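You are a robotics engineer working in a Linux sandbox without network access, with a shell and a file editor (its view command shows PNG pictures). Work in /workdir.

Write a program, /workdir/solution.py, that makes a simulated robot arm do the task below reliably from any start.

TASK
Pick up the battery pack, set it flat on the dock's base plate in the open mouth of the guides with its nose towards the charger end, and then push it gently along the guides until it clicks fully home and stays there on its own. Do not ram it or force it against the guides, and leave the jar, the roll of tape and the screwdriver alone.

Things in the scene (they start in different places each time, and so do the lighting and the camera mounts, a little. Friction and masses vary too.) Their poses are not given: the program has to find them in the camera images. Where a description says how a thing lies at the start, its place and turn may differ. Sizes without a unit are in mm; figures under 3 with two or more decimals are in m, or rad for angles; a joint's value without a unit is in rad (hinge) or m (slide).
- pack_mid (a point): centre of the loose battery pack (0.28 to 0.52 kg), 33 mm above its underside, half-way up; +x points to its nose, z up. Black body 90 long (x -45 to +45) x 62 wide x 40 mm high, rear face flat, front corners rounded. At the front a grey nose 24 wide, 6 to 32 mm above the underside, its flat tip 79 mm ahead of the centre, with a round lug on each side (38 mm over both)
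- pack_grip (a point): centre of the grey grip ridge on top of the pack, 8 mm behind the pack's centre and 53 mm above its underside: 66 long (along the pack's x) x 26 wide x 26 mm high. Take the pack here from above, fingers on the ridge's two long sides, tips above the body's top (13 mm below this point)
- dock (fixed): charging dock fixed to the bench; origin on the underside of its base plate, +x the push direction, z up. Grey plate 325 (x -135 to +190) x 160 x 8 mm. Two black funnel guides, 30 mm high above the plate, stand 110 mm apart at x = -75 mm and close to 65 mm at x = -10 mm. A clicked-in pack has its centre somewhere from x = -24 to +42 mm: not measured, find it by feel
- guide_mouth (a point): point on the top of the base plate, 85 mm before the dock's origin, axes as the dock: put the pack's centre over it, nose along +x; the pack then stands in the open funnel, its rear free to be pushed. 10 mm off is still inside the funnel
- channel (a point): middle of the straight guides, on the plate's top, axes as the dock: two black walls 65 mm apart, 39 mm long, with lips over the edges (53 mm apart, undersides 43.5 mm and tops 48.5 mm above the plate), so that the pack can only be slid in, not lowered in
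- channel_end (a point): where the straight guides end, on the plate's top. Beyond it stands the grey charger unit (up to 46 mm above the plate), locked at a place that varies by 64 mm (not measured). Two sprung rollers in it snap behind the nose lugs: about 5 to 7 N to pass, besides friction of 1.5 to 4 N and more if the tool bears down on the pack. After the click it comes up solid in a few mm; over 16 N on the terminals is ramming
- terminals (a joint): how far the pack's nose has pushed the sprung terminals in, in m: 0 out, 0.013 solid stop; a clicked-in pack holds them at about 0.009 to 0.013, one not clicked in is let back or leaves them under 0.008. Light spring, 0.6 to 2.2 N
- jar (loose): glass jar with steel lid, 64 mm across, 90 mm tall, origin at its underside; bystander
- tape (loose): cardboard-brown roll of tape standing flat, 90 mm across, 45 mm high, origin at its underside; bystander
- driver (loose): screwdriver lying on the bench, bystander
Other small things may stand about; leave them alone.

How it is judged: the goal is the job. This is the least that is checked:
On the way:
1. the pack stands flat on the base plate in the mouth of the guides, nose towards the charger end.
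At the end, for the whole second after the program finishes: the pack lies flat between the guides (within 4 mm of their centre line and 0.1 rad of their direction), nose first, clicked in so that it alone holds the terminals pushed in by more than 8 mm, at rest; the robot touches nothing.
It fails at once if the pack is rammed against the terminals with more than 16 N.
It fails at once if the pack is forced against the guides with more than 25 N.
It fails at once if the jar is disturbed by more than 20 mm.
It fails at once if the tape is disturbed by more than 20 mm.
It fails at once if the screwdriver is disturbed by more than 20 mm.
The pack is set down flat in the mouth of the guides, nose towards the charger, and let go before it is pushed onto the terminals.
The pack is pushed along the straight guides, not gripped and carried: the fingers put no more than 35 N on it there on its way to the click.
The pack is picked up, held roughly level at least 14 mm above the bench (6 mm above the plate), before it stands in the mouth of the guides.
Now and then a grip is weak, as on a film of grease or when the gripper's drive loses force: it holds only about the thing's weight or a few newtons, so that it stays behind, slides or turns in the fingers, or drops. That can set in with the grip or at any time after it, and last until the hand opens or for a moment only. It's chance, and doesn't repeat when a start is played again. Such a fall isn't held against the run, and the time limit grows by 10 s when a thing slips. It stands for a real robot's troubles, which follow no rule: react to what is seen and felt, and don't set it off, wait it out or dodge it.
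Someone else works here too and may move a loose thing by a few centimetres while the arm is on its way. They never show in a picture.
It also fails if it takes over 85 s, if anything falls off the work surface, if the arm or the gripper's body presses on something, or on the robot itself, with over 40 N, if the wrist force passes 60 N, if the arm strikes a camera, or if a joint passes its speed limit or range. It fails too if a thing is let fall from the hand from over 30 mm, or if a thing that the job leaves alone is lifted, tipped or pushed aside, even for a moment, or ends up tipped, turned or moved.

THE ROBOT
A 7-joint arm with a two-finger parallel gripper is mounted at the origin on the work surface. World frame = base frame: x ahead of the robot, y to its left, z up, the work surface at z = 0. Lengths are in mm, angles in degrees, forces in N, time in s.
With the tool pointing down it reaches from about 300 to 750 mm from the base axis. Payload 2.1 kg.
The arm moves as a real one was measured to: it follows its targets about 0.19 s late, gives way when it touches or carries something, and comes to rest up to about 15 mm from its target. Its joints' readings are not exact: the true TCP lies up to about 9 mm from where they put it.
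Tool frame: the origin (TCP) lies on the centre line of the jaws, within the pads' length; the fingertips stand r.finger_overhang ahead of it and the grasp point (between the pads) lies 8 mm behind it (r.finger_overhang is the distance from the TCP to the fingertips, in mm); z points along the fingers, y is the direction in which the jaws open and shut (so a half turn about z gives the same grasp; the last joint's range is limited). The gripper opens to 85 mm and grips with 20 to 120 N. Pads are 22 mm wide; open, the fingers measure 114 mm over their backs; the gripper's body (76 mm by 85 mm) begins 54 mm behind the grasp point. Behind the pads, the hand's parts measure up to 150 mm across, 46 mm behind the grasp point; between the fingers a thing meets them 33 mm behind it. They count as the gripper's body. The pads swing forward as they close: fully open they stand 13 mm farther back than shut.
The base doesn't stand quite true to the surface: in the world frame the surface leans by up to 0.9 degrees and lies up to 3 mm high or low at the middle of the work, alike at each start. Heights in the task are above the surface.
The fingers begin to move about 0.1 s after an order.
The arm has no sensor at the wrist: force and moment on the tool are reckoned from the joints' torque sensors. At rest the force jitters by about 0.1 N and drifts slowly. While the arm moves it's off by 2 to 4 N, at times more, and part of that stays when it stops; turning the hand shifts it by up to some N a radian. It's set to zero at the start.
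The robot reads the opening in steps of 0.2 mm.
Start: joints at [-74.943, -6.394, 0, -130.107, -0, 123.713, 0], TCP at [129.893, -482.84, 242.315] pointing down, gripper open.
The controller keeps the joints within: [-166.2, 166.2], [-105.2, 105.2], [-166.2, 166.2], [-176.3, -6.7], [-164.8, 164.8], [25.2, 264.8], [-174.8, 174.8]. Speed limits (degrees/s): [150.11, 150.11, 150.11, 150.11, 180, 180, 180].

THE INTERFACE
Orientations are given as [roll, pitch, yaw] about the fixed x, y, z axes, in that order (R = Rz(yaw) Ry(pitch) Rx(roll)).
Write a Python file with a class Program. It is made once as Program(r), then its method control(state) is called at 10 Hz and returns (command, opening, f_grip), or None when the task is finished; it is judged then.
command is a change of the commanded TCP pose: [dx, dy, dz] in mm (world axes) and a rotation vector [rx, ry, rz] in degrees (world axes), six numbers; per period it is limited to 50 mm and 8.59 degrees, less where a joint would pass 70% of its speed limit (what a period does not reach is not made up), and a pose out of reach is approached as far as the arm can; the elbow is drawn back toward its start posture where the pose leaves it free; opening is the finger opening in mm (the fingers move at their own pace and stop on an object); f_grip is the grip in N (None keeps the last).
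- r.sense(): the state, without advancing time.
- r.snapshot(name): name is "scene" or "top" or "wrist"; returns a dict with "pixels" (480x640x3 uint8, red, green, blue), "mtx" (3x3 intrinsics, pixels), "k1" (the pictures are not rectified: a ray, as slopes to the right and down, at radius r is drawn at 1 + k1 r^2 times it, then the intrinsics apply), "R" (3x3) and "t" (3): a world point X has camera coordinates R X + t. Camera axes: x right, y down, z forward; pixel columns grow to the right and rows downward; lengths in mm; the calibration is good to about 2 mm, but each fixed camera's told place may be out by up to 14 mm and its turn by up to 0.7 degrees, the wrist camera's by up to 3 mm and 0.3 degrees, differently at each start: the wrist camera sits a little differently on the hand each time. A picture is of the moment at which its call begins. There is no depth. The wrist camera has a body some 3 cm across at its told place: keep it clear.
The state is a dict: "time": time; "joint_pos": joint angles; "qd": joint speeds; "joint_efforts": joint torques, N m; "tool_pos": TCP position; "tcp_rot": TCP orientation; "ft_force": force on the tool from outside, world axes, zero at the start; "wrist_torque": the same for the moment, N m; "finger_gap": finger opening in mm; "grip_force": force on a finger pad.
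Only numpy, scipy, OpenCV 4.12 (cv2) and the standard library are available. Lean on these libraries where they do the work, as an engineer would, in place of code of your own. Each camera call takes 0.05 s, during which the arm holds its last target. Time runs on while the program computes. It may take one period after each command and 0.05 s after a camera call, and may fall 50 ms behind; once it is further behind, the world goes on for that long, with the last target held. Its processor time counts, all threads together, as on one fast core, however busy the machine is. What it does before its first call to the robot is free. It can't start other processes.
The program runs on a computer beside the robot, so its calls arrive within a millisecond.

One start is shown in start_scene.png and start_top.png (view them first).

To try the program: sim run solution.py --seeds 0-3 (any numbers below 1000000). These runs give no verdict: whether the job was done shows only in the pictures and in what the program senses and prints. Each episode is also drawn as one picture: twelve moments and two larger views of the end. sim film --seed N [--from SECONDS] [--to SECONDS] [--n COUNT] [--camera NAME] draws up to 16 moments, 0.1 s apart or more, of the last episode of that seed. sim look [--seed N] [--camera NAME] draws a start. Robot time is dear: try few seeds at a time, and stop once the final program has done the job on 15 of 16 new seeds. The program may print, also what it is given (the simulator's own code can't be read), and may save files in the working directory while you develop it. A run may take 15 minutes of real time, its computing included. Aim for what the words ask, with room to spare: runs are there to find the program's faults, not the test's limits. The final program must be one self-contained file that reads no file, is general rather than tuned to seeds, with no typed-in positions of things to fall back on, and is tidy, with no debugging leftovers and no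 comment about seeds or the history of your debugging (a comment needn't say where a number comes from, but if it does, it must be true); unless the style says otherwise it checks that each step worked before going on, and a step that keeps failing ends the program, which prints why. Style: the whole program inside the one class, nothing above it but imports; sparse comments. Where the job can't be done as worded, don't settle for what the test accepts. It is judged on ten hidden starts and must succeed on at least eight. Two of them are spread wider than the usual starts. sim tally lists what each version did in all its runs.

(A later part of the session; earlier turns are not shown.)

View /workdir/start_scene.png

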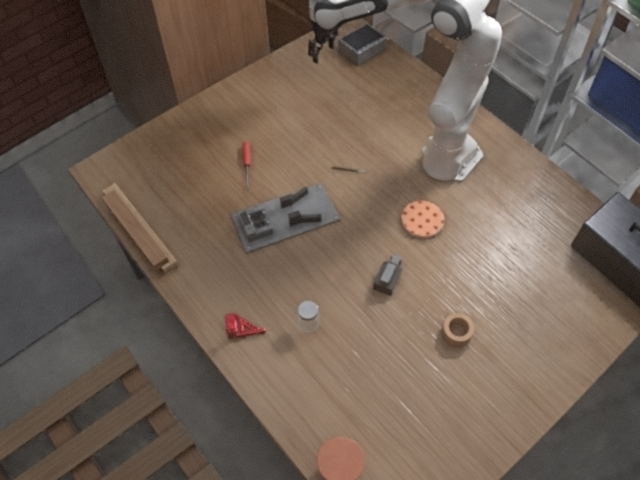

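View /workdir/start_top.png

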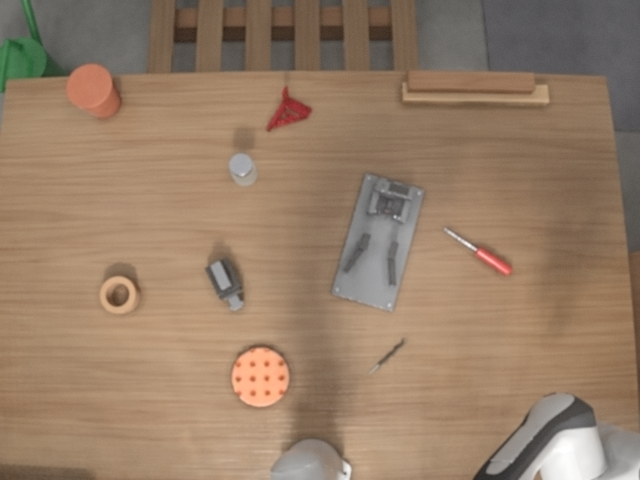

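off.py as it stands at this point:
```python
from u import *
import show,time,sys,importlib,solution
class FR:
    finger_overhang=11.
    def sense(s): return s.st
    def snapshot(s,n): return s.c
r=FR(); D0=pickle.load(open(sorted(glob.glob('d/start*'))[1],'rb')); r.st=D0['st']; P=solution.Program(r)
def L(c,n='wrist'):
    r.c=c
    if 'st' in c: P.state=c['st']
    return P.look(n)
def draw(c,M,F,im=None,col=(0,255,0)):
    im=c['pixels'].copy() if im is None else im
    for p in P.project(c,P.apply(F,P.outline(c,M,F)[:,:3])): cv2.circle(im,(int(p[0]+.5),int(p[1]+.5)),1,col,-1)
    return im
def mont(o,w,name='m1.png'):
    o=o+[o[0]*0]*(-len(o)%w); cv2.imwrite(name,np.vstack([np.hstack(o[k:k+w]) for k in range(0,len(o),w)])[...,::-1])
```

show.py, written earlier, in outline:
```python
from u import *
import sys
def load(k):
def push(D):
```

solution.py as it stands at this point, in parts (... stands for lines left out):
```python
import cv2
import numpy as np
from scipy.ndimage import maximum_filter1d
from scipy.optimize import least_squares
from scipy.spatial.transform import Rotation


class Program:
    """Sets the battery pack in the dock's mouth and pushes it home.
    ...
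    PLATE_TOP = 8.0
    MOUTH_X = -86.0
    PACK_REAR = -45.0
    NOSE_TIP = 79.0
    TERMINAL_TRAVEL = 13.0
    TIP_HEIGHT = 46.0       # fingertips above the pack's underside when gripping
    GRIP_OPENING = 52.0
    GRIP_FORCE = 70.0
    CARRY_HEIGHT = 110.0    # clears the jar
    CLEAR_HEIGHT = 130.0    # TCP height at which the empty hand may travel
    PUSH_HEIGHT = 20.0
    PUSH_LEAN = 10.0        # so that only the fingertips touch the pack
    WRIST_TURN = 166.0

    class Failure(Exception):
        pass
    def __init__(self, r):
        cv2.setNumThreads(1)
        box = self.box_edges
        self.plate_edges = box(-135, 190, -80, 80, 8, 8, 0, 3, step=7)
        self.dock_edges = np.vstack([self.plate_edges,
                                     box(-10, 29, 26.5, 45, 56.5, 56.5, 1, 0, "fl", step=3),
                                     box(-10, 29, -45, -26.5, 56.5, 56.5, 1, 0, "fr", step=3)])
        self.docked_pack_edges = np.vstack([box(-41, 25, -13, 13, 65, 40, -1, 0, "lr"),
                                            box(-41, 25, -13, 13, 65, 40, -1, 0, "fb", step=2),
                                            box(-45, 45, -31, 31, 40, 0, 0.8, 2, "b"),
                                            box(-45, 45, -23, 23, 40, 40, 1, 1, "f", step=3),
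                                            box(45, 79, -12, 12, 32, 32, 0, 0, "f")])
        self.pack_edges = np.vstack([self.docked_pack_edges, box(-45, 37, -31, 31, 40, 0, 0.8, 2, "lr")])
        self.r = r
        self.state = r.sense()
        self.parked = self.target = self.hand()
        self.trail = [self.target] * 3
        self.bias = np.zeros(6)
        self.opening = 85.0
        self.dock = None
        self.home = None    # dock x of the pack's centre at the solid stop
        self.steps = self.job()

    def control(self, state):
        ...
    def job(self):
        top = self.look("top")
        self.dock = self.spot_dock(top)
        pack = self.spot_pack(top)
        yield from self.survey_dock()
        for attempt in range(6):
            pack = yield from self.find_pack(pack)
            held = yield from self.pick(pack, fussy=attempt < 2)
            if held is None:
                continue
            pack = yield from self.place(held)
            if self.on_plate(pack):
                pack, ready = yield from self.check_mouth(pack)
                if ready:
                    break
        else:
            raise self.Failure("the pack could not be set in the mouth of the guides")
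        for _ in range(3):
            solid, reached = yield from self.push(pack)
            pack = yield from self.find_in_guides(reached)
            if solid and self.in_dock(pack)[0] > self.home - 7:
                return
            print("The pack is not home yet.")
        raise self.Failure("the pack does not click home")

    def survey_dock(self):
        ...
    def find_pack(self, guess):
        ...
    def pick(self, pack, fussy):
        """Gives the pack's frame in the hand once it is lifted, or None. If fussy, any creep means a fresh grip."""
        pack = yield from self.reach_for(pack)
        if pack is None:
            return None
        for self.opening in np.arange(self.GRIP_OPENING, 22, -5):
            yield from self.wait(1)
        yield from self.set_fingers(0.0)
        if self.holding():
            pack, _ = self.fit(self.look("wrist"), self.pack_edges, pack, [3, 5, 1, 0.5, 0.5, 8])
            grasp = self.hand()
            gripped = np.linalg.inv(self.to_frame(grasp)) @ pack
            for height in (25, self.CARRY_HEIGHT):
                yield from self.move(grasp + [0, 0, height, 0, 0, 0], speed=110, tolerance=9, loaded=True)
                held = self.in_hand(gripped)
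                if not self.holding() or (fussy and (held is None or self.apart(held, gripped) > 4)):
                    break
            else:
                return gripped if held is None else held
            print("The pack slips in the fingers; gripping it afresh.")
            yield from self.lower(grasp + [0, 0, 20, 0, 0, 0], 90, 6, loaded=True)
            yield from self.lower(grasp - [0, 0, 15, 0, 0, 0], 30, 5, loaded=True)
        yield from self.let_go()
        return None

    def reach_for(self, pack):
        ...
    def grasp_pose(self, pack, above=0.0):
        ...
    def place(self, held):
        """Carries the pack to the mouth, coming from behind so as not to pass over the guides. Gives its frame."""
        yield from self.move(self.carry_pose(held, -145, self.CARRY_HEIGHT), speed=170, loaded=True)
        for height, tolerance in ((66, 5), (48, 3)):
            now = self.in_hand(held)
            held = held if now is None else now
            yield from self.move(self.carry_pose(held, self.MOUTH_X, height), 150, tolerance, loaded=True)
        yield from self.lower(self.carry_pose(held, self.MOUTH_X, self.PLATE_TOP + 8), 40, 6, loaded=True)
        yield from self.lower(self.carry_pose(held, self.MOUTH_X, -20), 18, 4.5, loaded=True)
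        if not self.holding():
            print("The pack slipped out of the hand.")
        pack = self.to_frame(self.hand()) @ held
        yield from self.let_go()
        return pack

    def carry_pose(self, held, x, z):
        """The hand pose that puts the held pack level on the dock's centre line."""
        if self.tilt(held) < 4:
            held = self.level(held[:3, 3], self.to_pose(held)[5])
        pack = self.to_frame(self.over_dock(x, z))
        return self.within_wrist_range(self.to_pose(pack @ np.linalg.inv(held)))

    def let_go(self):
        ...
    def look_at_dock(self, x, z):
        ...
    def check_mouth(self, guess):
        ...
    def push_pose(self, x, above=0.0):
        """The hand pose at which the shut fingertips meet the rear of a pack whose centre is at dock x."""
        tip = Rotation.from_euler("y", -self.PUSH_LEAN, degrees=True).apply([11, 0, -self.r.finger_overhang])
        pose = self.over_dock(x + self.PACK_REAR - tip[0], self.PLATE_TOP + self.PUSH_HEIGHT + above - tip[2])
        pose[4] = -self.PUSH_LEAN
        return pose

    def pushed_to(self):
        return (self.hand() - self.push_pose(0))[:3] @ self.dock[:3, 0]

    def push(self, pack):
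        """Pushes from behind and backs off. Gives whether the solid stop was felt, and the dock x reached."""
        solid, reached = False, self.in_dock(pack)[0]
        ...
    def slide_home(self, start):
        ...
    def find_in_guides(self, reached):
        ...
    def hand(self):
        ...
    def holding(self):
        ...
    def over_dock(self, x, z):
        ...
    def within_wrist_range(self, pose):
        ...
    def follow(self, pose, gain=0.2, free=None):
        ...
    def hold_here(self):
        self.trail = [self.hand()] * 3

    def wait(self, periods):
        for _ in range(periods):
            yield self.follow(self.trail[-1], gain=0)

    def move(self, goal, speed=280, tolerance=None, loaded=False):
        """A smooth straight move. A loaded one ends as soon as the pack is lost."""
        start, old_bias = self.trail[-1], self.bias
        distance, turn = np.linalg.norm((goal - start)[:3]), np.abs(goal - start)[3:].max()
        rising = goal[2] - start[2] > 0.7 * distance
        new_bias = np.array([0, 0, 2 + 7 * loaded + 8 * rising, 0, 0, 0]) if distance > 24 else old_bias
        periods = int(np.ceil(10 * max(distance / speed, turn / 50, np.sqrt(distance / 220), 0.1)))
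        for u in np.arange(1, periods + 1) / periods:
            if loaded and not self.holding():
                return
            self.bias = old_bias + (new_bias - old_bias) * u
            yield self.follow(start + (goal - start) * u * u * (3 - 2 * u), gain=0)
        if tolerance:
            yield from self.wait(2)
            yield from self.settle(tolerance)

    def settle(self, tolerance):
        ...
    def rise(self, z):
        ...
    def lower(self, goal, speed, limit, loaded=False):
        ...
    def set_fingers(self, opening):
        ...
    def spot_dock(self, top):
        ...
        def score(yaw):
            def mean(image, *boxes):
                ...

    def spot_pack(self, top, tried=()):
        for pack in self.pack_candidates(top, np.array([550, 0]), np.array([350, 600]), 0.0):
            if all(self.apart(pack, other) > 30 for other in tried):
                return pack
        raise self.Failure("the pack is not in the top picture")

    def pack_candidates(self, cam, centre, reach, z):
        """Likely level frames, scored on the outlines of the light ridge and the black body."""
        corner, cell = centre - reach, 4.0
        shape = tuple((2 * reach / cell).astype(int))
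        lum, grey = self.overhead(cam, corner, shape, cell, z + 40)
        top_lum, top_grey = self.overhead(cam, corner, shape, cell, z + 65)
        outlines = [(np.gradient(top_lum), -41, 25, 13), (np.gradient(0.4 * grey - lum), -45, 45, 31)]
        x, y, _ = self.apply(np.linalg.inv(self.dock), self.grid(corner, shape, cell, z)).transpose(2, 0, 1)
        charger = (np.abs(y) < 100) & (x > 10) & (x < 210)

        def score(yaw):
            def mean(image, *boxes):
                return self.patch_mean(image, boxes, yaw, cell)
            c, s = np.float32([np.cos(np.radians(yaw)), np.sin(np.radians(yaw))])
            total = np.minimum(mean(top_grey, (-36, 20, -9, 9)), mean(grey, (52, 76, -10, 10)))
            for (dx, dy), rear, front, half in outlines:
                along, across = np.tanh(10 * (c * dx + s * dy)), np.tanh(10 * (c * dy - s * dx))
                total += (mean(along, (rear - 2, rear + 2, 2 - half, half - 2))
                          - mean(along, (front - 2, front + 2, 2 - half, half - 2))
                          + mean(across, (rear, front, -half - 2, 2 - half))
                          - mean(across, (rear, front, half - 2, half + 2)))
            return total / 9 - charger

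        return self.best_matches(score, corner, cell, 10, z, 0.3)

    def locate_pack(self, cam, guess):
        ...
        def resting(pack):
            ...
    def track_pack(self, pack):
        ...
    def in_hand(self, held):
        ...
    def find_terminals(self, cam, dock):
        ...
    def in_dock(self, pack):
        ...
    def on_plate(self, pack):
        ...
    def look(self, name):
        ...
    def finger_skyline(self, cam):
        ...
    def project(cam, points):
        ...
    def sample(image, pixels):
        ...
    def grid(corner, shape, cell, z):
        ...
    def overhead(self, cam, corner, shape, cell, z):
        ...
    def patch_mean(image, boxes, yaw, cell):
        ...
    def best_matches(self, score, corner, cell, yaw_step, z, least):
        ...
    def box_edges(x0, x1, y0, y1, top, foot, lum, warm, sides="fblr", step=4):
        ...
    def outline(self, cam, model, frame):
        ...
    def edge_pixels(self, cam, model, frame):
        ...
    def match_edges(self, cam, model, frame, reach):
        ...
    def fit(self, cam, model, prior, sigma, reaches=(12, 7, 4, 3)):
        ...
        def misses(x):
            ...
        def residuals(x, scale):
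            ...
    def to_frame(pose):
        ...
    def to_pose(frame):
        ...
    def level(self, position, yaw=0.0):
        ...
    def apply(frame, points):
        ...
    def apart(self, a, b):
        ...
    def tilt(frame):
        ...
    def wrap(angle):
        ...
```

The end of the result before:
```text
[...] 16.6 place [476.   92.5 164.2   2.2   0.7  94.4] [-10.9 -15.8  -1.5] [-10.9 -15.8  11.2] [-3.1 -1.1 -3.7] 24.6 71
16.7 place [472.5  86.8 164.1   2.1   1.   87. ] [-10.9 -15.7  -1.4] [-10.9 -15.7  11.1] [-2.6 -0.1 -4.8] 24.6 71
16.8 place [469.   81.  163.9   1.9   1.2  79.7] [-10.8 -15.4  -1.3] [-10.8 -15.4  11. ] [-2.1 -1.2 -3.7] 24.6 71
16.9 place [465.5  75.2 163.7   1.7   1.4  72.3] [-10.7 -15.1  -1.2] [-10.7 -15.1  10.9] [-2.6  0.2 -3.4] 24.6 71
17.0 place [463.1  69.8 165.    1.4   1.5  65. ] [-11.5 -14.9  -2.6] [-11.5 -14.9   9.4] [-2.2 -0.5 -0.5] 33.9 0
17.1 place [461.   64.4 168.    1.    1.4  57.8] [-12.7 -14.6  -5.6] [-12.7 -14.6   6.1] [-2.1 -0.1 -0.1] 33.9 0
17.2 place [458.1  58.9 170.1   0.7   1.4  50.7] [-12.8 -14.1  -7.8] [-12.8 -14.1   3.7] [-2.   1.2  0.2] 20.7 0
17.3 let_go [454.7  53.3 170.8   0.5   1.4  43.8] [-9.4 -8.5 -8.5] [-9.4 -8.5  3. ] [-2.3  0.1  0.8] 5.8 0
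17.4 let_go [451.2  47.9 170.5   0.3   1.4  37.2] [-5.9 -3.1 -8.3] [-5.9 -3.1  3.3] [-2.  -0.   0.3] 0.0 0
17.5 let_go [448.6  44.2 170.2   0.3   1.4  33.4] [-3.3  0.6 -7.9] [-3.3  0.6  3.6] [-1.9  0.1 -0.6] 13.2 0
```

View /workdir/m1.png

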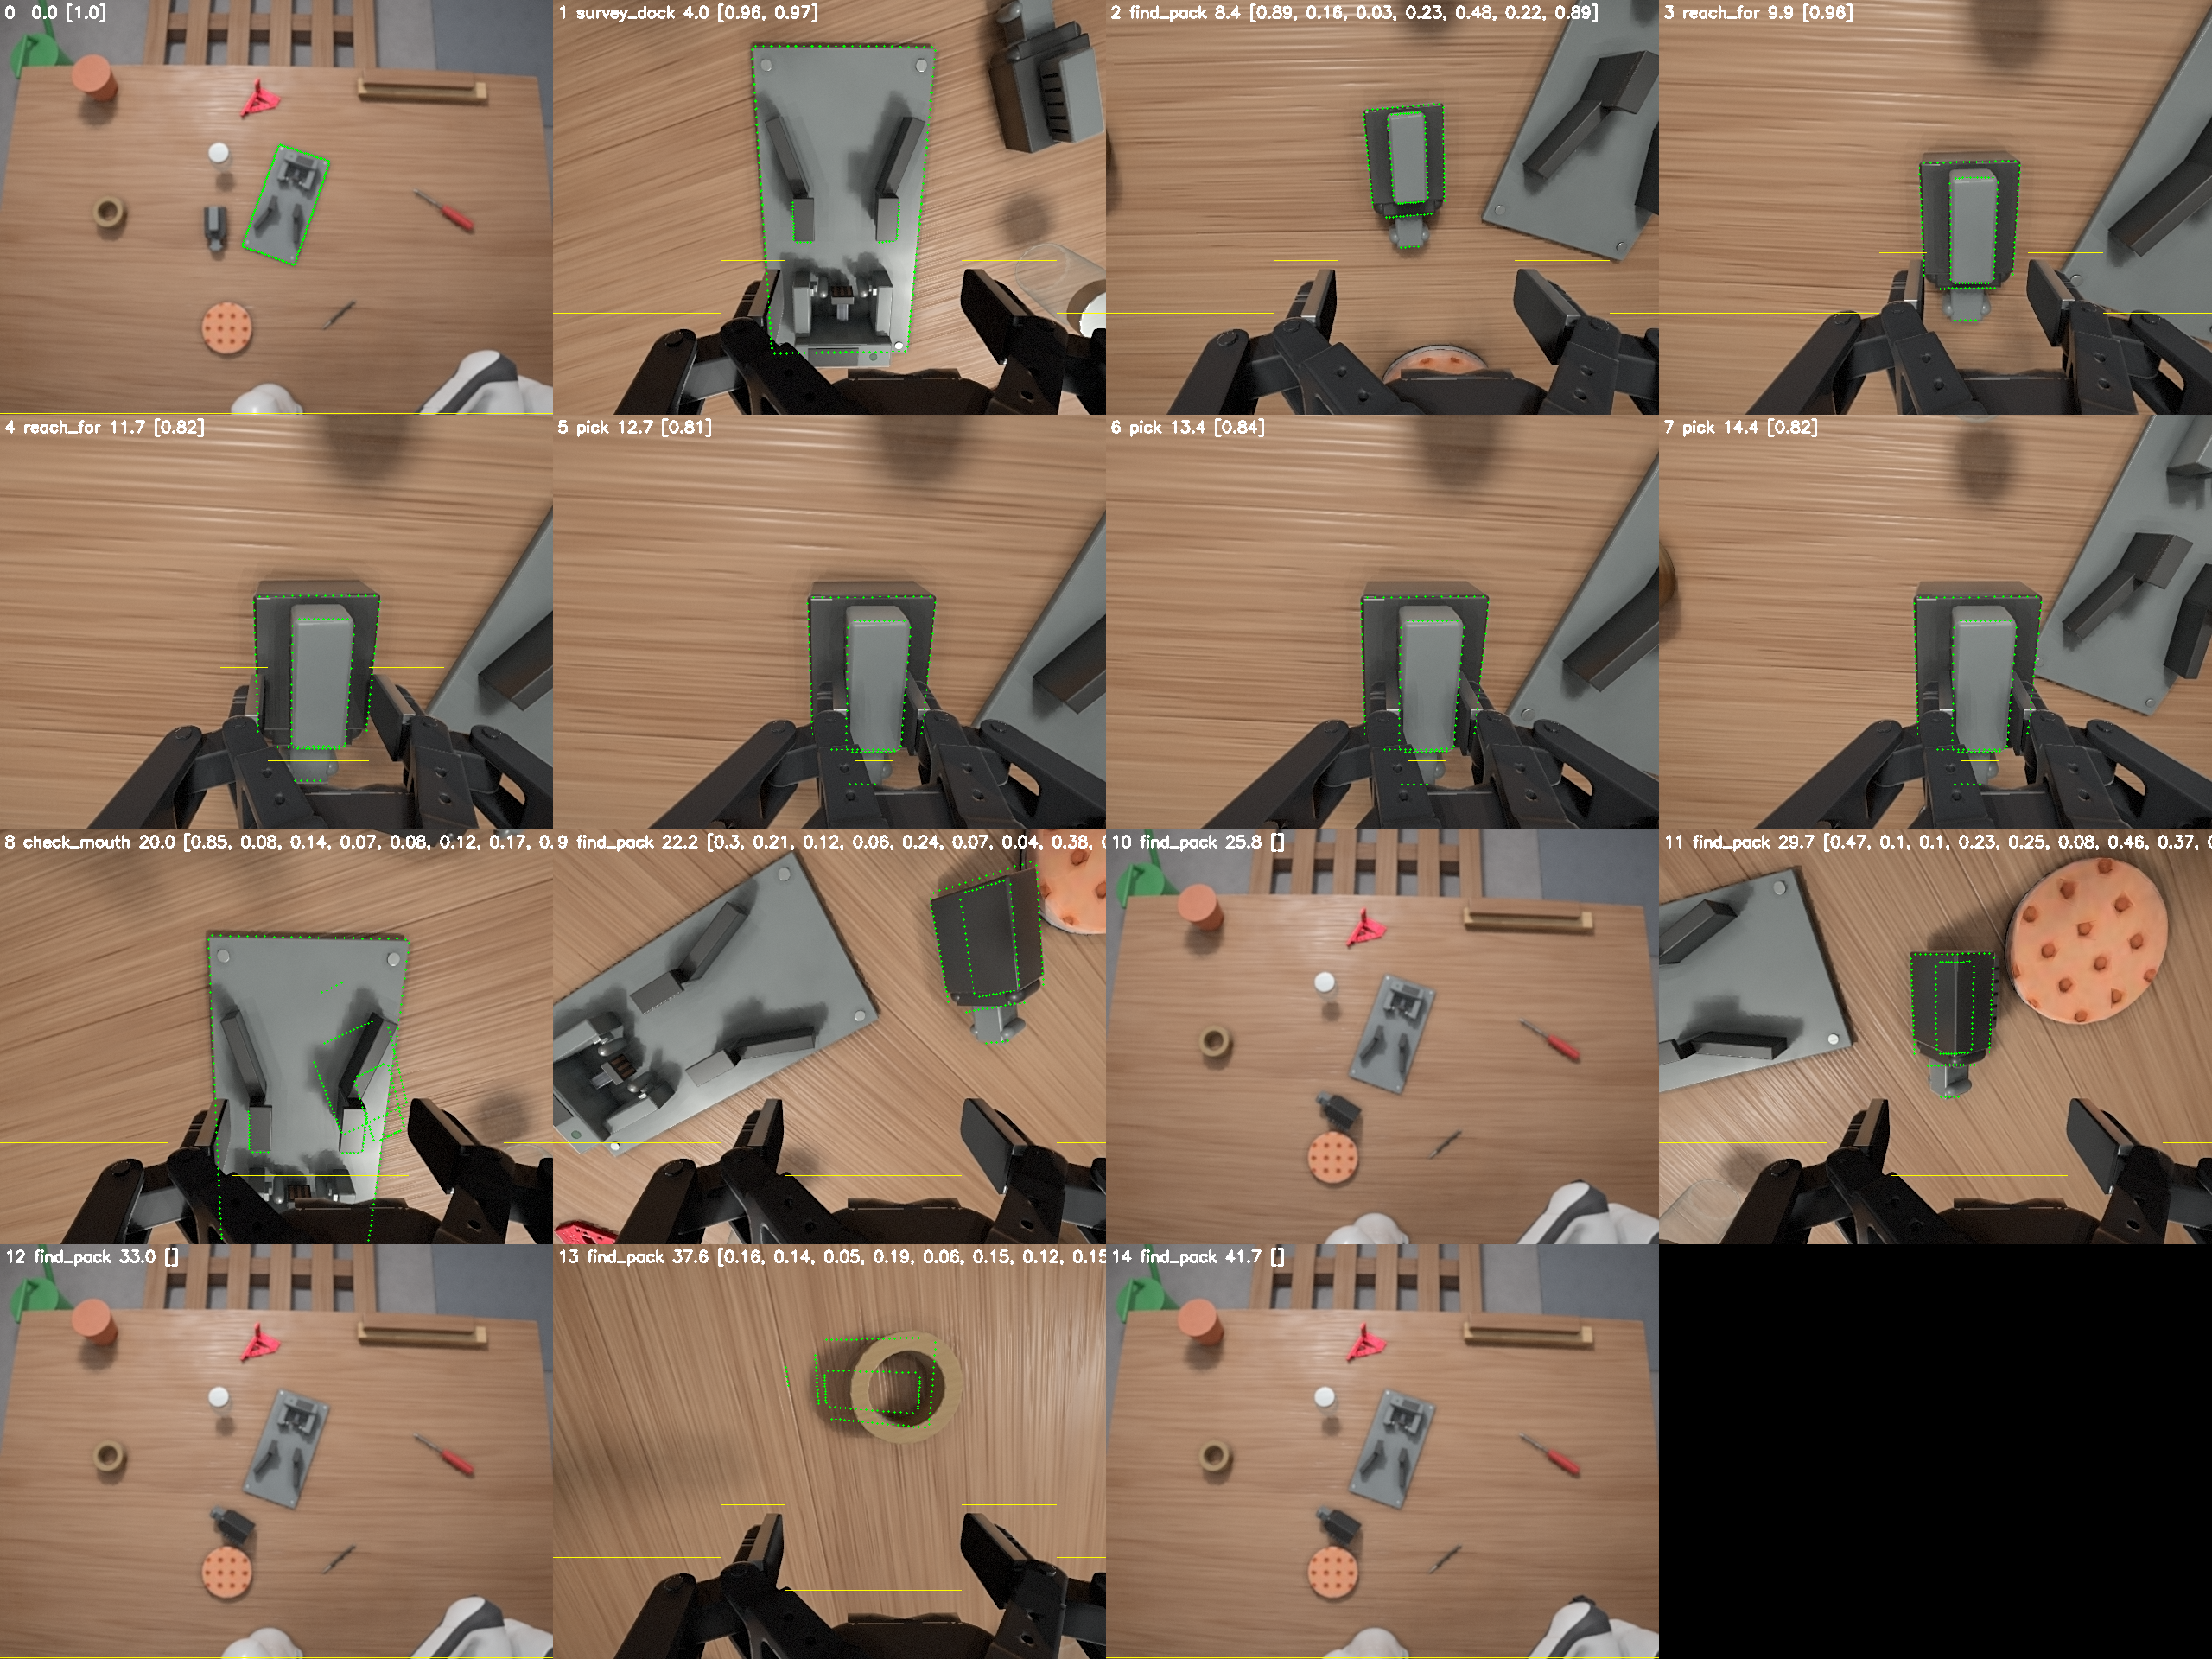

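```bash
cd /workdir; cat > fk.py <<'E'
import numpy as np
from scipy.optimize import least_squares
a=[0,0,0,82.5,-82.5,0,88];d=[333,0,316,0,384,0,0];al=np.radians([0,-90,90,90,-90,90,90])
def fk(q,L):
    T=np.eye(4)
    for i in range(7):
        c,s,ca,sa=np.cos(q[i]),np.sin(q[i]),np.cos(al[i]),np.sin(al[i])
        T=T@np.array([[c,-s,0,a[i]],[s*ca,c*ca,-sa,-d[i]*sa],[s*sa,c*sa,ca,d[i]*ca],[0,0,0,1]])
    return T[:3,3]+L*T[:3,2],T[:3,2]
q=np.radians([-74.943,-6.394,0,-130.107,0,123.713,0]); L=fk(q,0)[0][2]-242.315; print(L,fk(q,L))
for z,lean in((37,10),(37,0),(107,10),(107,0),(167,0),(175,0)):
  o=[]
  for r in (260,280,300,320,340,360,750,780,800):
    def f(x):
        p,n=fk(np.radians([0,x[0],0,x[1],0,x[2],0]),L); return [p[0]-r,p[2]-z,300*(n[0]-np.sin(np.radians(lean)))]
    s=least_squares(f,[10,-130,140]); o.append((r,int(s.x[1]),int(s.x[2])) if s.cost<1 else (r,None))
  print(z,lean,o)
E
python3 fk.py
cat > t6.py <<'E'
from off import *
for i in list(range(1,13))+list(range(14,54)):
    c=L(dict(D0['top'],pixels=cv2.imread(f'pics/look_{i}.png')[...,::-1].copy()),'top')
    P.dock=P.spot_dock(c)
    corner,cell=np.array([200.,-600]),4.
    lum,grey=P.overhead(c,corner,(175,300),cell,90.)
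    x,y=np.mgrid[-12:13,-12:13]*cell; r=np.hypot(x,y); disc,ring=r<27,(r>37)&(r<48)
    sc=cv2.filter2D(grey,-1,disc/disc.sum()-ring/ring.sum())+cv2.filter2D(lum,-1,disc/disc.sum()-ring/ring.sum()).clip(-.5,0)
    o=[]
    for k in range(3):
        a,b=np.unravel_index(sc.argmax(),sc.shape); o.append((round(float(sc[a,b]),2),(corner+cell*np.array([a,b])).tolist())); sc[max(0,a-12):a+13,max(0,b-12):b+13]=-1
    print(i,o)
E
python3 t6.py
```

```text
269.40003790005187 (array([ 129.89195149, -482.84145402,  242.315     ]), array([-1.13001923e-16,  1.14715597e-16, -1.00000000e+00]))
37 10 [(260, -187, 183), (280, -184, 183), (300, -181, 182), (320, -177, 181), (340, -174, 180), (360, -170, 179), (750, -88, 144), (780, -78, 139), (800, -70, 135)]
37 0 [(260, -180, 166), (280, -177, 166), (300, -173, 165), (320, -170, 164), (340, -166, 163), (360, -163, 162), (750, -72, 125), (780, -58, 118), (800, -42, 111)]
107 10 [(260, -189, 152), (280, -185, 156), (300, -181, 158), (320, -178, 160), (340, -174, 161), (360, -171, 162), (750, -88, 137), (780, -78, 133), (800, -70, 130)]
107 0 [(260, -180, 143), (280, -176, 145), (300, -173, 146), (320, -169, 147), (340, -166, 148), (360, -162, 148), (750, -72, 119), (780, -57, 112), (800, -41, 105)]
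167 0 [(260, -176, 127), (280, -173, 130), (300, -169, 132), (320, -166, 133), (340, -163, 135), (360, -160, 135), (750, -69, 112), (780, -53, 105), (800, -26, 93)]
175 0 [(260, -175, 125), (280, -172, 128), (300, -169, 130), (320, -166, 132), (340, -162, 133), (360, -159, 134), (750, -69, 111), (780, -52, 104), (800, -26, 93)]
1 [(0.95, [720.0, 152.0]), (0.76, [512.0, 68.0]), (0.53, [552.0, -108.0])]
2 [(0.95, [664.0, 180.0]), (0.75, [480.0, 176.0]), (0.53, [816.0, 44.0])]
3 [(1.0, [756.0, 180.0]), (0.74, [628.0, 248.0]), (0.53, [568.0, -112.0])]
4 [(0.97, [760.0, 180.0]), (0.77, [456.0, 292.0]), (0.54, [440.0, -164.0])]
5 [(0.8, [716.0, 216.0]), (0.73, [496.0, 356.0]), (0.53, [684.0, -116.0])]
6 [(0.97, [732.0, 164.0]), (0.76, [540.0, 172.0]), (0.53, [776.0, -132.0])]
7 [(0.9, [672.0, 180.0]), (0.76, [436.0, 276.0]), (0.53, [476.0, -152.0])]
8 [(0.97, [708.0, 136.0]), (0.76, [524.0, 144.0]), (0.53, [432.0, -60.0])]
9 [(0.91, [684.0, 196.0]), (0.77, [460.0, 148.0]), (0.54, [804.0, 92.0])]
10 [(0.97, [724.0, 128.0]), (0.75, [412.0, 280.0]), (0.53, [432.0, -8.0])]
11 [(0.93, [696.0, 144.0]), (0.76, [444.0, 300.0]), (0.53, [744.0, -268.0])]
12 [(0.93, [708.0, 104.0]), (0.71, [556.0, 144.0]), (0.53, [580.0, -120.0])]
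14 [(0.91, [720.0, 208.0]), (0.78, [568.0, 180.0]), (0.52, [692.0, -116.0])]
15 [(0.94, [692.0, 136.0]), (0.75, [500.0, 192.0]), (0.53, [548.0, 20.0])]
16 [(0.98, [700.0, 124.0]), (0.73, [568.0, 388.0]), (0.53, [464.0, -120.0])]
17 [(0.93, [684.0, 148.0]), (0.76, [556.0, 256.0]), (0.53, [756.0, -68.0])]
18 [(0.92, [708.0, 124.0]), (0.75, [484.0, 308.0]), (0.53, [568.0, 60.0])]
19 [(0.93, [724.0, 132.0]), (0.77, [508.0, 208.0]), (0.53, [552.0, -68.0])]
20 [(0.94, [776.0, 184.0]), (0.76, [672.0, 136.0]), (0.53, [456.0, -116.0])]
21 [(0.89, [700.0, 132.0]), (0.76, [584.0, 180.0]), (0.53, [696.0, -148.0])]
22 [(0.94, [692.0, 100.0]), (0.75, [588.0, 140.0]), (0.61, [592.0, 88.0])]
23 [(0.94, [716.0, 128.0]), (0.77, [416.0, 192.0]), (0.53, [436.0, -104.0])]
24 [(0.95, [724.0, 204.0]), (0.76, [412.0, 116.0]), (0.54, [484.0, -76.0])]
25 [(0.91, [720.0, 140.0]), (0.76, [564.0, 136.0]), (0.53, [424.0, -196.0])]
26 [(1.0, [752.0, 164.0]), (0.74, [592.0, 284.0]), (0.54, [396.0, -32.0])]
27 [(0.9, [720.0, 128.0]), (0.74, [568.0, 72.0]), (0.53, [784.0, -276.0])]
28 [(0.99, [716.0, 136.0]), (0.75, [564.0, 192.0]), (0.53, [488.0, -292.0])]
29 [(0.99, [684.0, 176.0]), (0.68, [460.0, 212.0]), (0.53, [720.0, -168.0])]
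30 [(0.93, [720.0, 116.0]), (0.75, [544.0, 236.0]), (0.53, [784.0, -116.0])]
31 [(0.99, [744.0, 120.0]), (0.76, [352.0, 340.0]), (0.53, [456.0, -4.0])]
32 [(0.96, [720.0, 164.0]), (0.76, [604.0, 184.0]), (0.53, [724.0, 4.0])]
33 [(0.89, [668.0, 156.0]), (0.75, [392.0, 264.0]), (0.53, [436.0, 88.0])]
34 [(0.88, [744.0, 132.0]), (0.76, [416.0, 248.0]), (0.53, [500.0, -244.0])]
35 [(1.0, [744.0, 92.0]), (0.78, [540.0, 200.0]), (0.53, [472.0, -268.0])]
36 [(0.8, [752.0, 216.0]), (0.67, [540.0, 184.0]), (0.53, [508.0, -212.0])]
37 [(0.81, [716.0, 132.0]), (0.59, [612.0, 264.0]), (0.57, [632.0, 212.0])]
38 [(0.93, [692.0, 164.0]), (0.76, [504.0, 200.0]), (0.53, [812.0, -68.0])]
39 [(0.96, [704.0, 112.0]), (0.7, [536.0, 300.0]), (0.56, [588.0, 304.0])]
40 [(0.99, [696.0, 204.0]), (0.77, [588.0, 192.0]), (0.53, [536.0, 84.0])]
41 [(0.99, [680.0, 172.0]), (0.71, [464.0, 196.0]), (0.53, [464.0, -32.0])]
42 [(0.87, [728.0, 112.0]), (0.77, [608.0, 124.0]), (0.53, [764.0, -260.0])]
43 [(0.9, [700.0, 136.0]), (0.77, [440.0, 220.0]), (0.53, [388.0, -136.0])]
44 [(0.97, [736.0, 152.0]), (0.77, [632.0, 140.0]), (0.53, [492.0, -84.0])]
45 [(0.86, [724.0, 148.0]), (0.77, [420.0, 192.0]), (0.53, [676.0, -168.0])]
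46 [(0.98, [740.0, 164.0]), (0.75, [452.0, 248.0]), (0.53, [416.0, -176.0])]
47 [(0.96, [704.0, 116.0]), (0.74, [368.0, 264.0]), (0.53, [504.0, -220.0])]
48 [(0.96, [708.0, 180.0]), (0.76, [560.0, 112.0]), (0.53, [500.0, -96.0])]
49 [(0.96, [720.0, 164.0]), (0.79, [484.0, 364.0]), (0.53, [444.0, -204.0])]
50 [(0.86, [768.0, 120.0]), (0.76, [480.0, 248.0]), (0.53, [744.0, -144.0])]
51 [(0.9, [728.0, 192.0]), (0.77, [420.0, 240.0]), (0.53, [396.0, -96.0])]
52 [(1.0, [736.0, 184.0]), (0.66, [436.0, 148.0]), (0.54, [500.0, -132.0])]
53 [(0.96, [688.0, 200.0]), (0.73, [444.0, 328.0]), (0.53, [440.0, -80.0])]
```

```bash
cd /workdir; python3 - <<'E'
s=open('solution.py').read()
def rep(a,b,new):
    global s
    i=s.index(a); j=s.index(b,i); s=s[:i]+new+s[j:]
def sub(a,b):
    global s
    assert a in s,a
    s=s.replace(a,b)
sub("    CARRY_HEIGHT = 110.0    # clears the jar\n","    CARRY_LOW = 68.0        # clears the tape and the guides\n    CARRY_HIGH = 112.0      # clears the jar\n")
sub("        self.dock = None\n","        self.dock = self.jar = None\n")
sub("        pack = self.spot_pack(top)\n","        pack = self.spot_pack(top)\n        self.jar = self.spot_jar(top, pack)\n")
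sub("for height in (25, self.CARRY_HEIGHT):","for height in (25, self.carry_height(grasp)):")
sub('''        yield from self.move(self.carry_pose(held, -145, self.CARRY_HEIGHT), speed=170, loaded=True)
''','''        *via, behind = self.route(held)
        yield from self.move(behind, speed=170, loaded=True, via=via)
''')
sub("for height, tolerance in ((66, 5), (48, 3)):","for height, tolerance in ((self.CARRY_LOW, 5), (48, 3)):")
sub('''    def carry_pose(self''','''    def route(self, held):
        """Hand poses on a curve round the end of the guides, no higher than the jar requires."""
        start, end = self.trail[-1], self.carry_pose(held, -160, 0)
        if np.hypot(*end[:2]) < 330:
            end = self.carry_pose(held, -120, 0)
        axis = self.dock[:3, 0]
        ahead = max(0.0, (start - end)[:3] @ axis)
        poses = []
        for u in np.linspace(0, 1, 11)[1:]:
            pose = start + (end - start) * u
            pose[:3] -= axis * ahead * u * (1 - u)
            pose[2] = end[2] + self.carry_height(pose)
            poses.append(pose)
        return poses

    def carry_height(self, pose):
        """Low where possible, as a pack that slips from low down is more likely to land upright."""
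        from_jar = 0 if self.jar is None else np.linalg.norm(pose[:2] - self.jar)
        return np.interp(from_jar, [180, 230], [self.CARRY_HIGH, self.CARRY_LOW])

    def carry_pose(self''')
rep("        tip = Rotation.from_euler(\"y\"","    def pushed_to",'''        radius = np.hypot(*self.apply(self.dock, [x + self.PACK_REAR - 12, 0, 0])[:2])
        lean = np.interp(radius, [315, 360], [0, self.PUSH_LEAN])  # the elbow has no room to lean near the base
        tip = Rotation.from_euler("y", -lean, degrees=True).apply([11, 0, -self.r.finger_overhang])
        pose = self.over_dock(x + self.PACK_REAR - tip[0], self.PLATE_TOP + self.PUSH_HEIGHT + above - tip[2])
        pose[4] = -lean
        return pose

''')
sub("(self.hand() - self.push_pose(0))[:3] @ self.dock[:3, 0]","self.home + (self.hand() - self.push_pose(self.home))[:3] @ self.dock[:3, 0]")
rep("    def move(self","        if tolerance:",'''    def move(self, goal, speed=280, tolerance=None, loaded=False, via=()):
        """A smooth move, straight unless given poses to pass. A loaded one ends as soon as the pack is lost."""
        knots, old_bias = np.array([self.trail[-1], *via, goal]), self.bias
        path = make_interp_spline(np.linspace(0, 1, len(knots)), knots, k=1)
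        distance = np.linalg.norm(np.diff(knots[:, :3], axis=0), axis=1).sum()
        turn = np.abs(goal - knots[0])[3:].max()
        rising = goal[2] - knots[0, 2] > 0.7 * distance
        new_bias = np.array([0, 0, 2 + 7 * loaded + 8 * rising, 0, 0, 0]) if distance > 24 else old_bias
        periods = int(np.ceil(10 * max(distance / speed, turn / 50, np.sqrt(distance / 220), 0.1)))
        for u in np.arange(1, periods + 1) / periods:
            if loaded and not self.holding():
                return
            self.bias = old_bias + (new_bias - old_bias) * u
            yield self.follow(path(u * u * (3 - 2 * u)), gain=0)
''')
sub("from scipy.ndimage","from scipy.interpolate import make_interp_spline\nfrom scipy.ndimage")
sub("    def pack_candidates",'''    def spot_jar(self, top, pack):
        """The xy of the jar's steel lid, or None."""
        corner, shape, cell = np.array([200.0, -600.0]), (175, 300), 4.0
        lum, grey = self.overhead(top, corner, shape, cell, 90.0)
        radius = np.hypot(*np.mgrid[-12:13, -12:13]) * cell
        disc, ring = radius < 27, (radius > 37) & (radius < 48)
        kernel = disc / disc.sum() - ring / ring.sum()
        places = self.grid(corner, shape, cell, 0.0)[..., :2]
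        score = cv2.filter2D(grey, -1, kernel) + np.minimum(cv2.filter2D(lum, -1, kernel), 0)
        score[np.linalg.norm(places - pack[:2, 3], axis=2) < 65] = 0
        return places.reshape(-1, 2)[score.argmax()] if score.max() > 0.72 else None

    def pack_candidates''')
open('solution.py','w').write(s)
E
cat > drop_tail.py <<'E'

Dbg = Program
class Program(Dbg):
    dropped = 0; pushes = 0
    def control(s, st):
        out = Dbg.control(s, st)
        if out is not None and s.phase == 'place' and s.dropped < 4:
            y = s.in_dock(s.to_frame(s.hand()))[1]
            if s.dropped or y < DROP_Y:
                if not s.dropped: print('DROP at', s.in_dock(s.to_frame(s.hand())), s.jar)
                s.dropped += 1
                if s.dropped < 3: return out[0], 34.0, out[2]
        return out
    def slide_home(s, start):
        s.pushes += 1
        g = Dbg.slide_home(s, start)
        if s.pushes > 1: return (yield from g)
        n = 0
        for c in g:
            yield c
            n += s.home - s.pushed_to() < 24
            if n > 12: break
        s.phase = 'push'
        return False
E
(cat solution.py dbg_tail.py; echo DROP_Y=70; cat drop_tail.py) > drop.py; sim run drop.py --seeds 7,9,10
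```

```text
seed 7: ran (62.81 s, 2.91 s of it while the program computed)
  peaks (forces smoothed over 0.04 s; joint_speed as a share of its limit): {'wrist_N': 8.32, 'joint_speed': 0.38}
  printed:
    DROP at [-148.    63.5  124.7    2.6    1.4   75.6] [704. 156.]
    The pack slipped out of the hand.
    The pack is not home yet.
    run 1799215999999 ['36.7 RES mouth [-82.9  -2.3   8.    0.5   0.3  -0.2] True', '49.3 RES end [11.  -0.9  8.   0.   0.   0. ] rel home -18.8 (home 29.8)', '58.7 RES slide True to_go 2.3', '61.3 RES end [28.  -0.3  8.   0.   0.  -0.5] rel home -1.8 (home 29.8)']
seed 9: ran (59.94 s, 2.44 s of it while the program computed)
  peaks (forces smoothed over 0.04 s; joint_speed as a share of its limit): {'wrist_N': 8.63, 'joint_speed': 0.41}; upsets: ['pack was moved 22 mm at 4.8 s']
  printed:
    The pack slips in the fingers; gripping it afresh.
    DROP at [-158.6   60.3  125.6    0.6    2.8    3.7] [744. 144.]
    The pack slipped out of the hand.
    The pack is not home yet.
    run 1799216014444 ['34.4 RES mouth [-85.7  -3.    8.1  -0.1  -0.    0.7] True', '45.5 RES end [-38.4  -1.7   8.   -0.   -0.    2.1] rel home -19.4 (home -19.0)', '55.8 RES slide True to_go 0.1', '58.5 RES end [-21.6  -0.2   8.   -0.   -0.    0.5] rel home -2.6 (home -19.0)']
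seed 10: ran (55.14 s, 2.09 s of it while the program computed)
  peaks (forces smoothed over 0.04 s; joint_speed as a share of its limit): {'wrist_N': 7.64, 'joint_speed': 0.41}
  printed:
    DROP at [-183.6   56.9  130.7    1.1    1.5   13. ] [704. 168.]
    The pack slipped out of the hand.
    The pack is not home yet.
    run 1799215990543 ['29.7 RES mouth [-84.5  -3.3   7.9  -0.   -0.   -0. ] True', '41.4 RES end [-13.3   0.5   8.    0.   -0.   -0.1] rel home -19.4 (home 6.0)', '51.0 RES slide True to_go 2.2', '53.7 RES end [3.9 0.6 8.  0.  0.  0.2] rel home -2.1 (home 6.0)']
seed 7 drawn, picture: /workdir/pics/film_18_7.png
seed 9 drawn, picture: /workdir/pics/film_18_9.png
seed 10 drawn, picture: /workdir/pics/film_18_10.png
3 run
```

```bash
cd /workdir; python3 - <<'E'
import show
D=show.load('014444')
print('\n'.join(t[:150] for t in D['txt'] if float(t.split()[0])<14 and not t.split()[1:3]==['fit','2']))
D['ims']=D['ims'][:9]; show.pics(D)
E
```

View /workdir/m1.png

```text
0.0   fit 0 138 [566.  -41.4   0.   -0.   -0.    0.5] 1.0 hand [-312.2  535.8 -241.9   -0.1   -0.    75.5] dock None
0.0 survey_dock [ 129.8 -482.5  241.2   -0.     0.1  -74.9] 85.491 [0. 0. 0.]
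3.7   fit 1 138 [556.8 -55.8  -0.6  -0.5  -0.7   1.2] 0.98 hand [ -14.5  -18.3 -174.2   -1.1    0.1    1. ] dock [ -9.3 -14.4  -0.6  -0.5  -0.7   0.6]
3.7   fit 1 172 [556.6 -55.9  -1.   -0.5  -0.8   1.1] 0.91 hand [ -14.7  -18.3 -174.5   -1.1   -0.1    1. ] dock [ -9.6 -14.4  -1.   -0.5  -0.8   0.6]
3.7 find_pack [569.1 -39.5 173.9   0.6  -0.7   0.1] 85.077 [-0.9  2.5 -0.6]
5.4 pick [464.6 321.5 166.3   0.5   0.3  20.2] 85.077 [-1.1  1.9 -0.9]
5.4 reach_for [464.6 321.5 166.3   0.5   0.3  20.2] 85.077 [-1.1  1.9 -0.9]
6.8   fit 3 128 [415.4 291.9  -2.7  -0.3  -0.4  25.5] 0.93 hand [ -3.5   3.1 -95.7  -0.1  -1.1   0.2] dock [-134.2  350.5    3.3    0.5    0.1   24.4]
8.7   fit 4 128 [415.1 292.1  -2.9  -0.4  -0.5  25.5] 0.7 hand [ -1.5  -0.1 -58.4  -0.4  -0.5  -0. ] dock [-134.5  350.7    3.2    0.4    0.1   24.3]
9.7   fit 5 128 [415.4 293.4  -3.1  -0.4  -0.4  24.9] 0.53 hand [ -3.3   0.7 -56.4  -0.5  -0.4  -0.6] dock [-134.2  352.     3.     0.4    0.1   23.8]
10.4 let_go [422.5 294.8  80.7  -0.2  -0.6  25.2] 16.352999999999998 [-1.   1.4 -2. ]
11.7 find_pack [429.  294.7 136.   -0.8  -1.9  25. ] 51.956999999999994 [-2.1  1.3 -1.3]
12.5   fit 6 128 [416.7 295.   -3.9  -0.3  -0.6  25.5] 0.97 hand [ -34.6    9.  -174.1    0.3    0.5    0.4] dock [-132.8  353.5    2.2    0.5   -0.1 
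12.5   fit 6 128 [484.4 399.4  -2.8  -0.1   0.2 -22.1] 0.19 hand [  71.    74.9 -174.5   -0.5    1.4  -47.2] dock [-63.  456.6   3.1   0.    1.2 -23.2
12.5   fit 6 128 [460.7 325.9  -4.1   0.1  -0.  -82.7] 0.19 hand [  18.3   18.4 -175.3   -1.2    0.2 -107.8] dock [-88.2 383.6   1.5  -0.7   0.6 -83.8
12.5   fit 6 128 [ 401.5  287.8   -4.1    0.3   -0.  -154.5] 0.36 hand [ -51.4    9.  -174.1   -0.4   -1.2 -179.6] dock [-148.2  346.7    2.1   -0.5  
12.5   fit 6 128 [467.6 404.9  -1.2   0.2  -0.1 158.3] 0.06 hand [  58.1   87.  -172.5    0.6   -1.4  133.2] dock [-79.7 462.4   5.    0.   -1.1 157.1
12.5   fit 6 128 [416.7 294.9  -3.7  -0.4  -0.6  25.4] 0.97 hand [ -34.6    9.  -173.9    0.3    0.6    0.3] dock [-132.8  353.5    2.4    0.4   -0.  
12.5 pick [448.  301.7 171.   -0.6  -1.1  25.1] 85.077 [-2.3  1.4 -0.4]
12.5 reach_for [448.  301.7 171.   -0.6  -1.1  25.1] 85.077 [-2.3  1.4 -0.4]
13.7   fit 7 128 [415.5 296.   -3.1  -0.5  -0.4  25.2] 0.85 hand [  0.8   5.3 -96.7   0.   -1.1  -0.8] dock [-134.1  354.6    2.9    0.3    0.2   24.1
```

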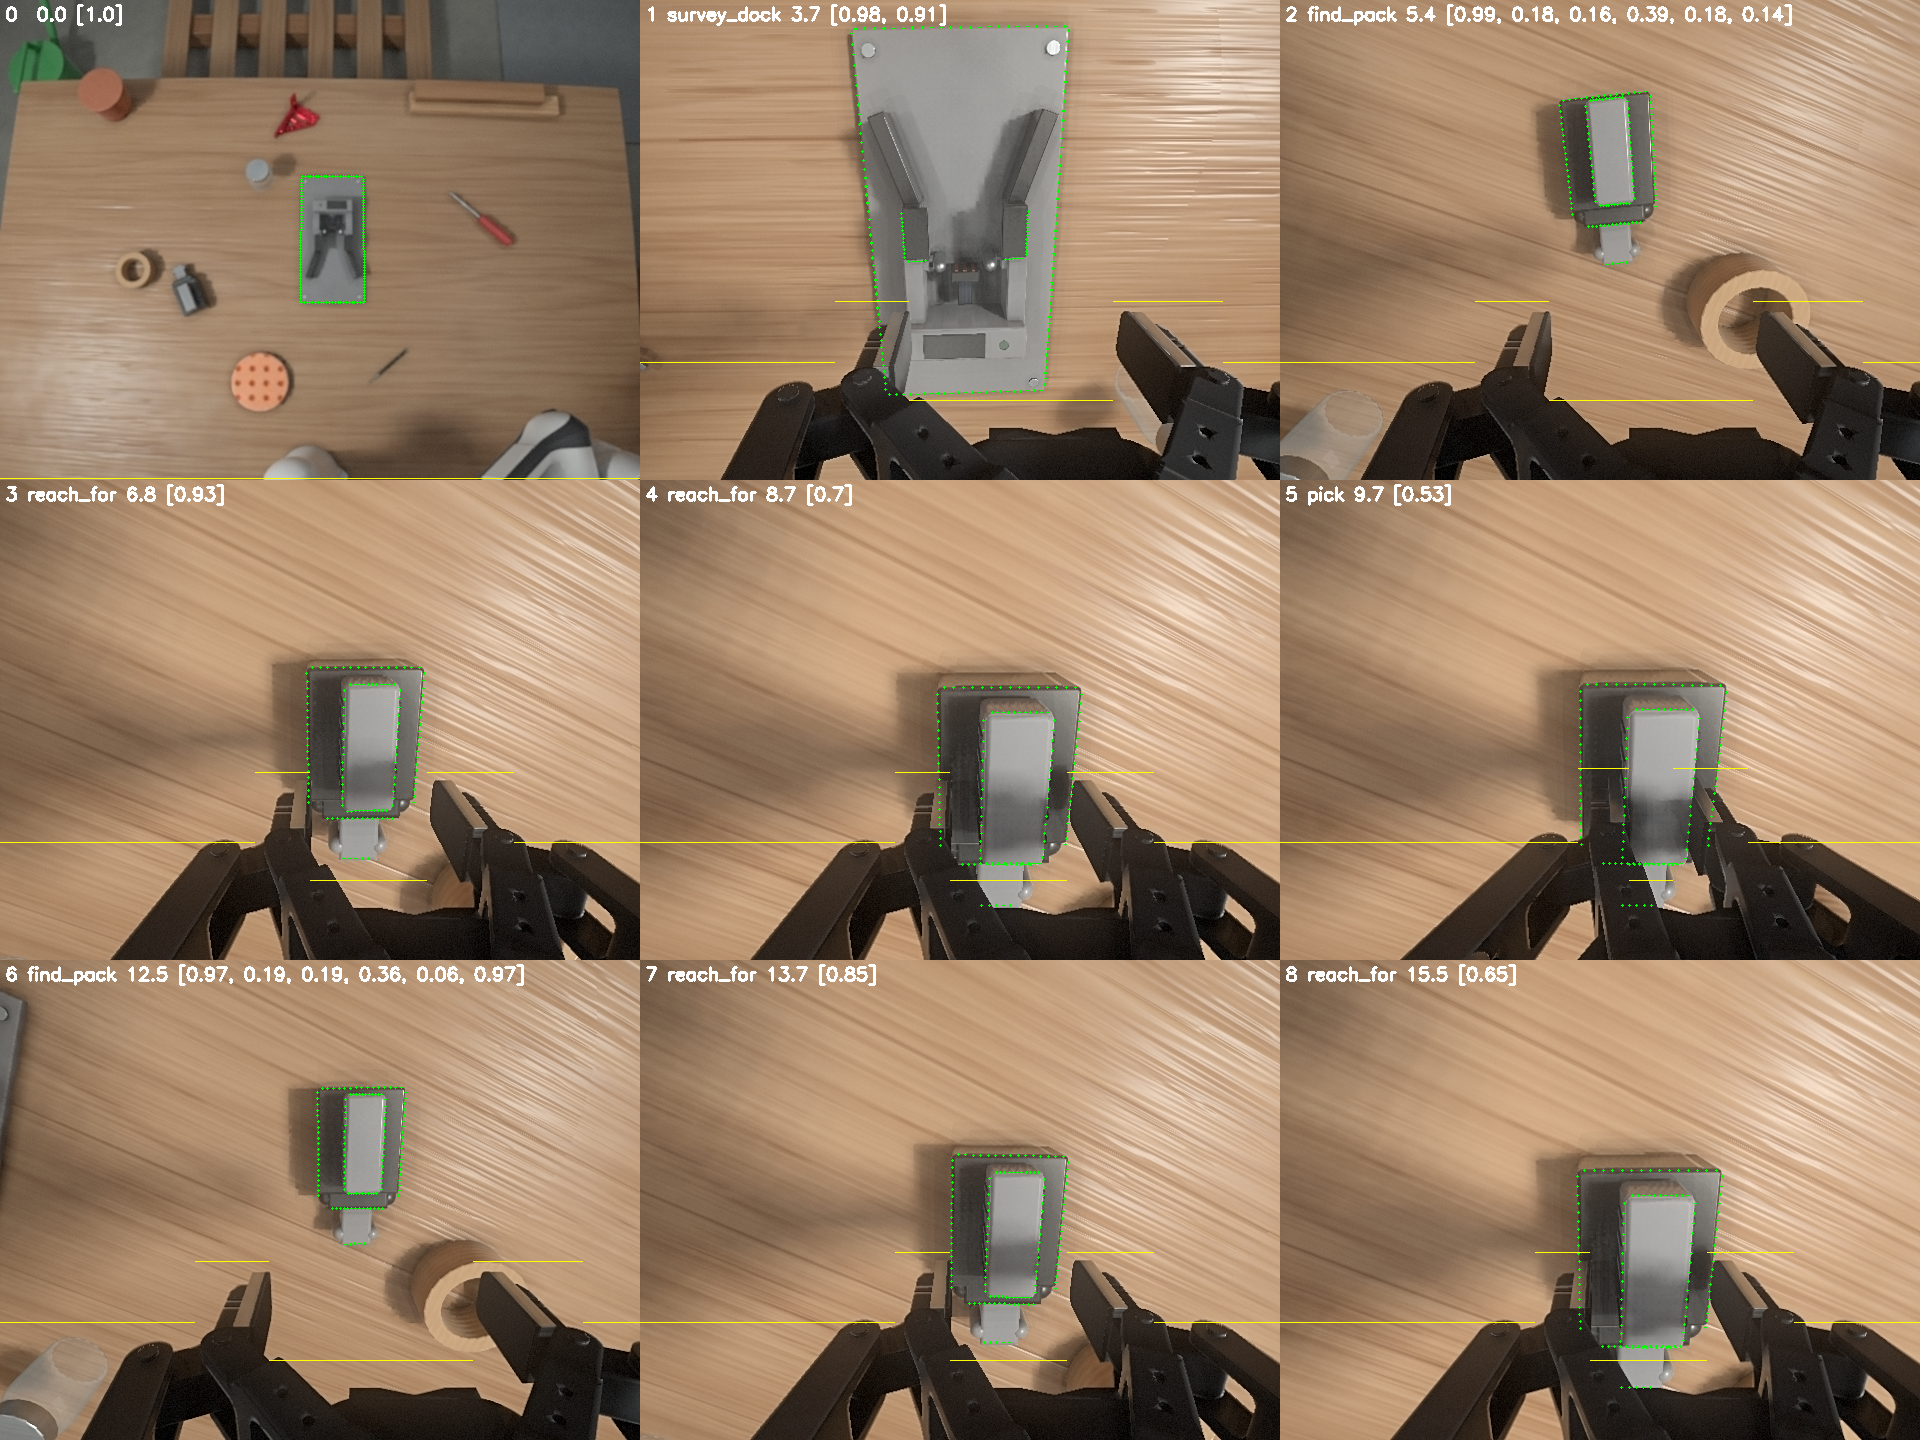

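```bash
cd /workdir; cat > t7.py <<'E'
from off import *
D=show.load('712143'); print([(f[0],round(float(f[4]),2)) for f in D['fits'] if f[0]==6])
mont([cv2.resize(D['ims'][i]['pixels'][160:440,260:500],None,fx=2,fy=2) for i in (5,6,10,11)],4)
for f in sorted(glob.glob('d/run_*'))[1:]:
    D=pickle.load(open(f,'rb')); c=L(D['ims'][1]); dock=[x[3] for x in D['fits'] if x[0]==1][-1]
    x, y = np.meshgrid(np.arange(30, 130, 0.5), np.arange(-10, 10.1, 0.5), indexing="ij")
    w=P.sample(c['warm'],P.project(c,P.apply(dock,np.dstack([x,y,np.full(x.shape,28)])))); p=w.mean(1)-np.median(w); k=p.argmax()
    print(f[-10:-4],round(float(p[k]),3),round(float(p[np.abs(np.arange(200)-k)>24].max()),3),round(D['home'],1))
E
python3 t7.py
```

View /workdir/m1.png

```text
[(6, 0.6), (6, 0.38), (6, 0.46), (6, 0.7), (6, 0.62), (6, 0.63), (6, 0.41), (6, 0.38), (6, 0.27), (6, 0.42), (6, 0.53), (6, 0.68), (6, 0.51), (6, 0.42), (6, 0.36), (6, 0.29), (6, 0.26), (6, 0.42), (6, 0.41), (6, 0.53), (6, 0.37), (6, 0.36)]
081820 0.161 0.011 14.1
101734 0.146 0.014 35.6
102188 0.191 0.009 24.8
108288 0.137 0.008 -4.4
704745 0.143 0.017 35.5
707982 0.133 0.008 -4.1
709985 0.196 0.009 24.5
712143 0.151 0.013 -18.7
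809656 0.184 0.012 29.7
812063 0.191 0.019 22.7
812495 0.147 0.03 -15.5
990543 0.177 0.003 6.0
999999 0.18 0.015 29.8
014444 0.082 0.005 -19.0
```

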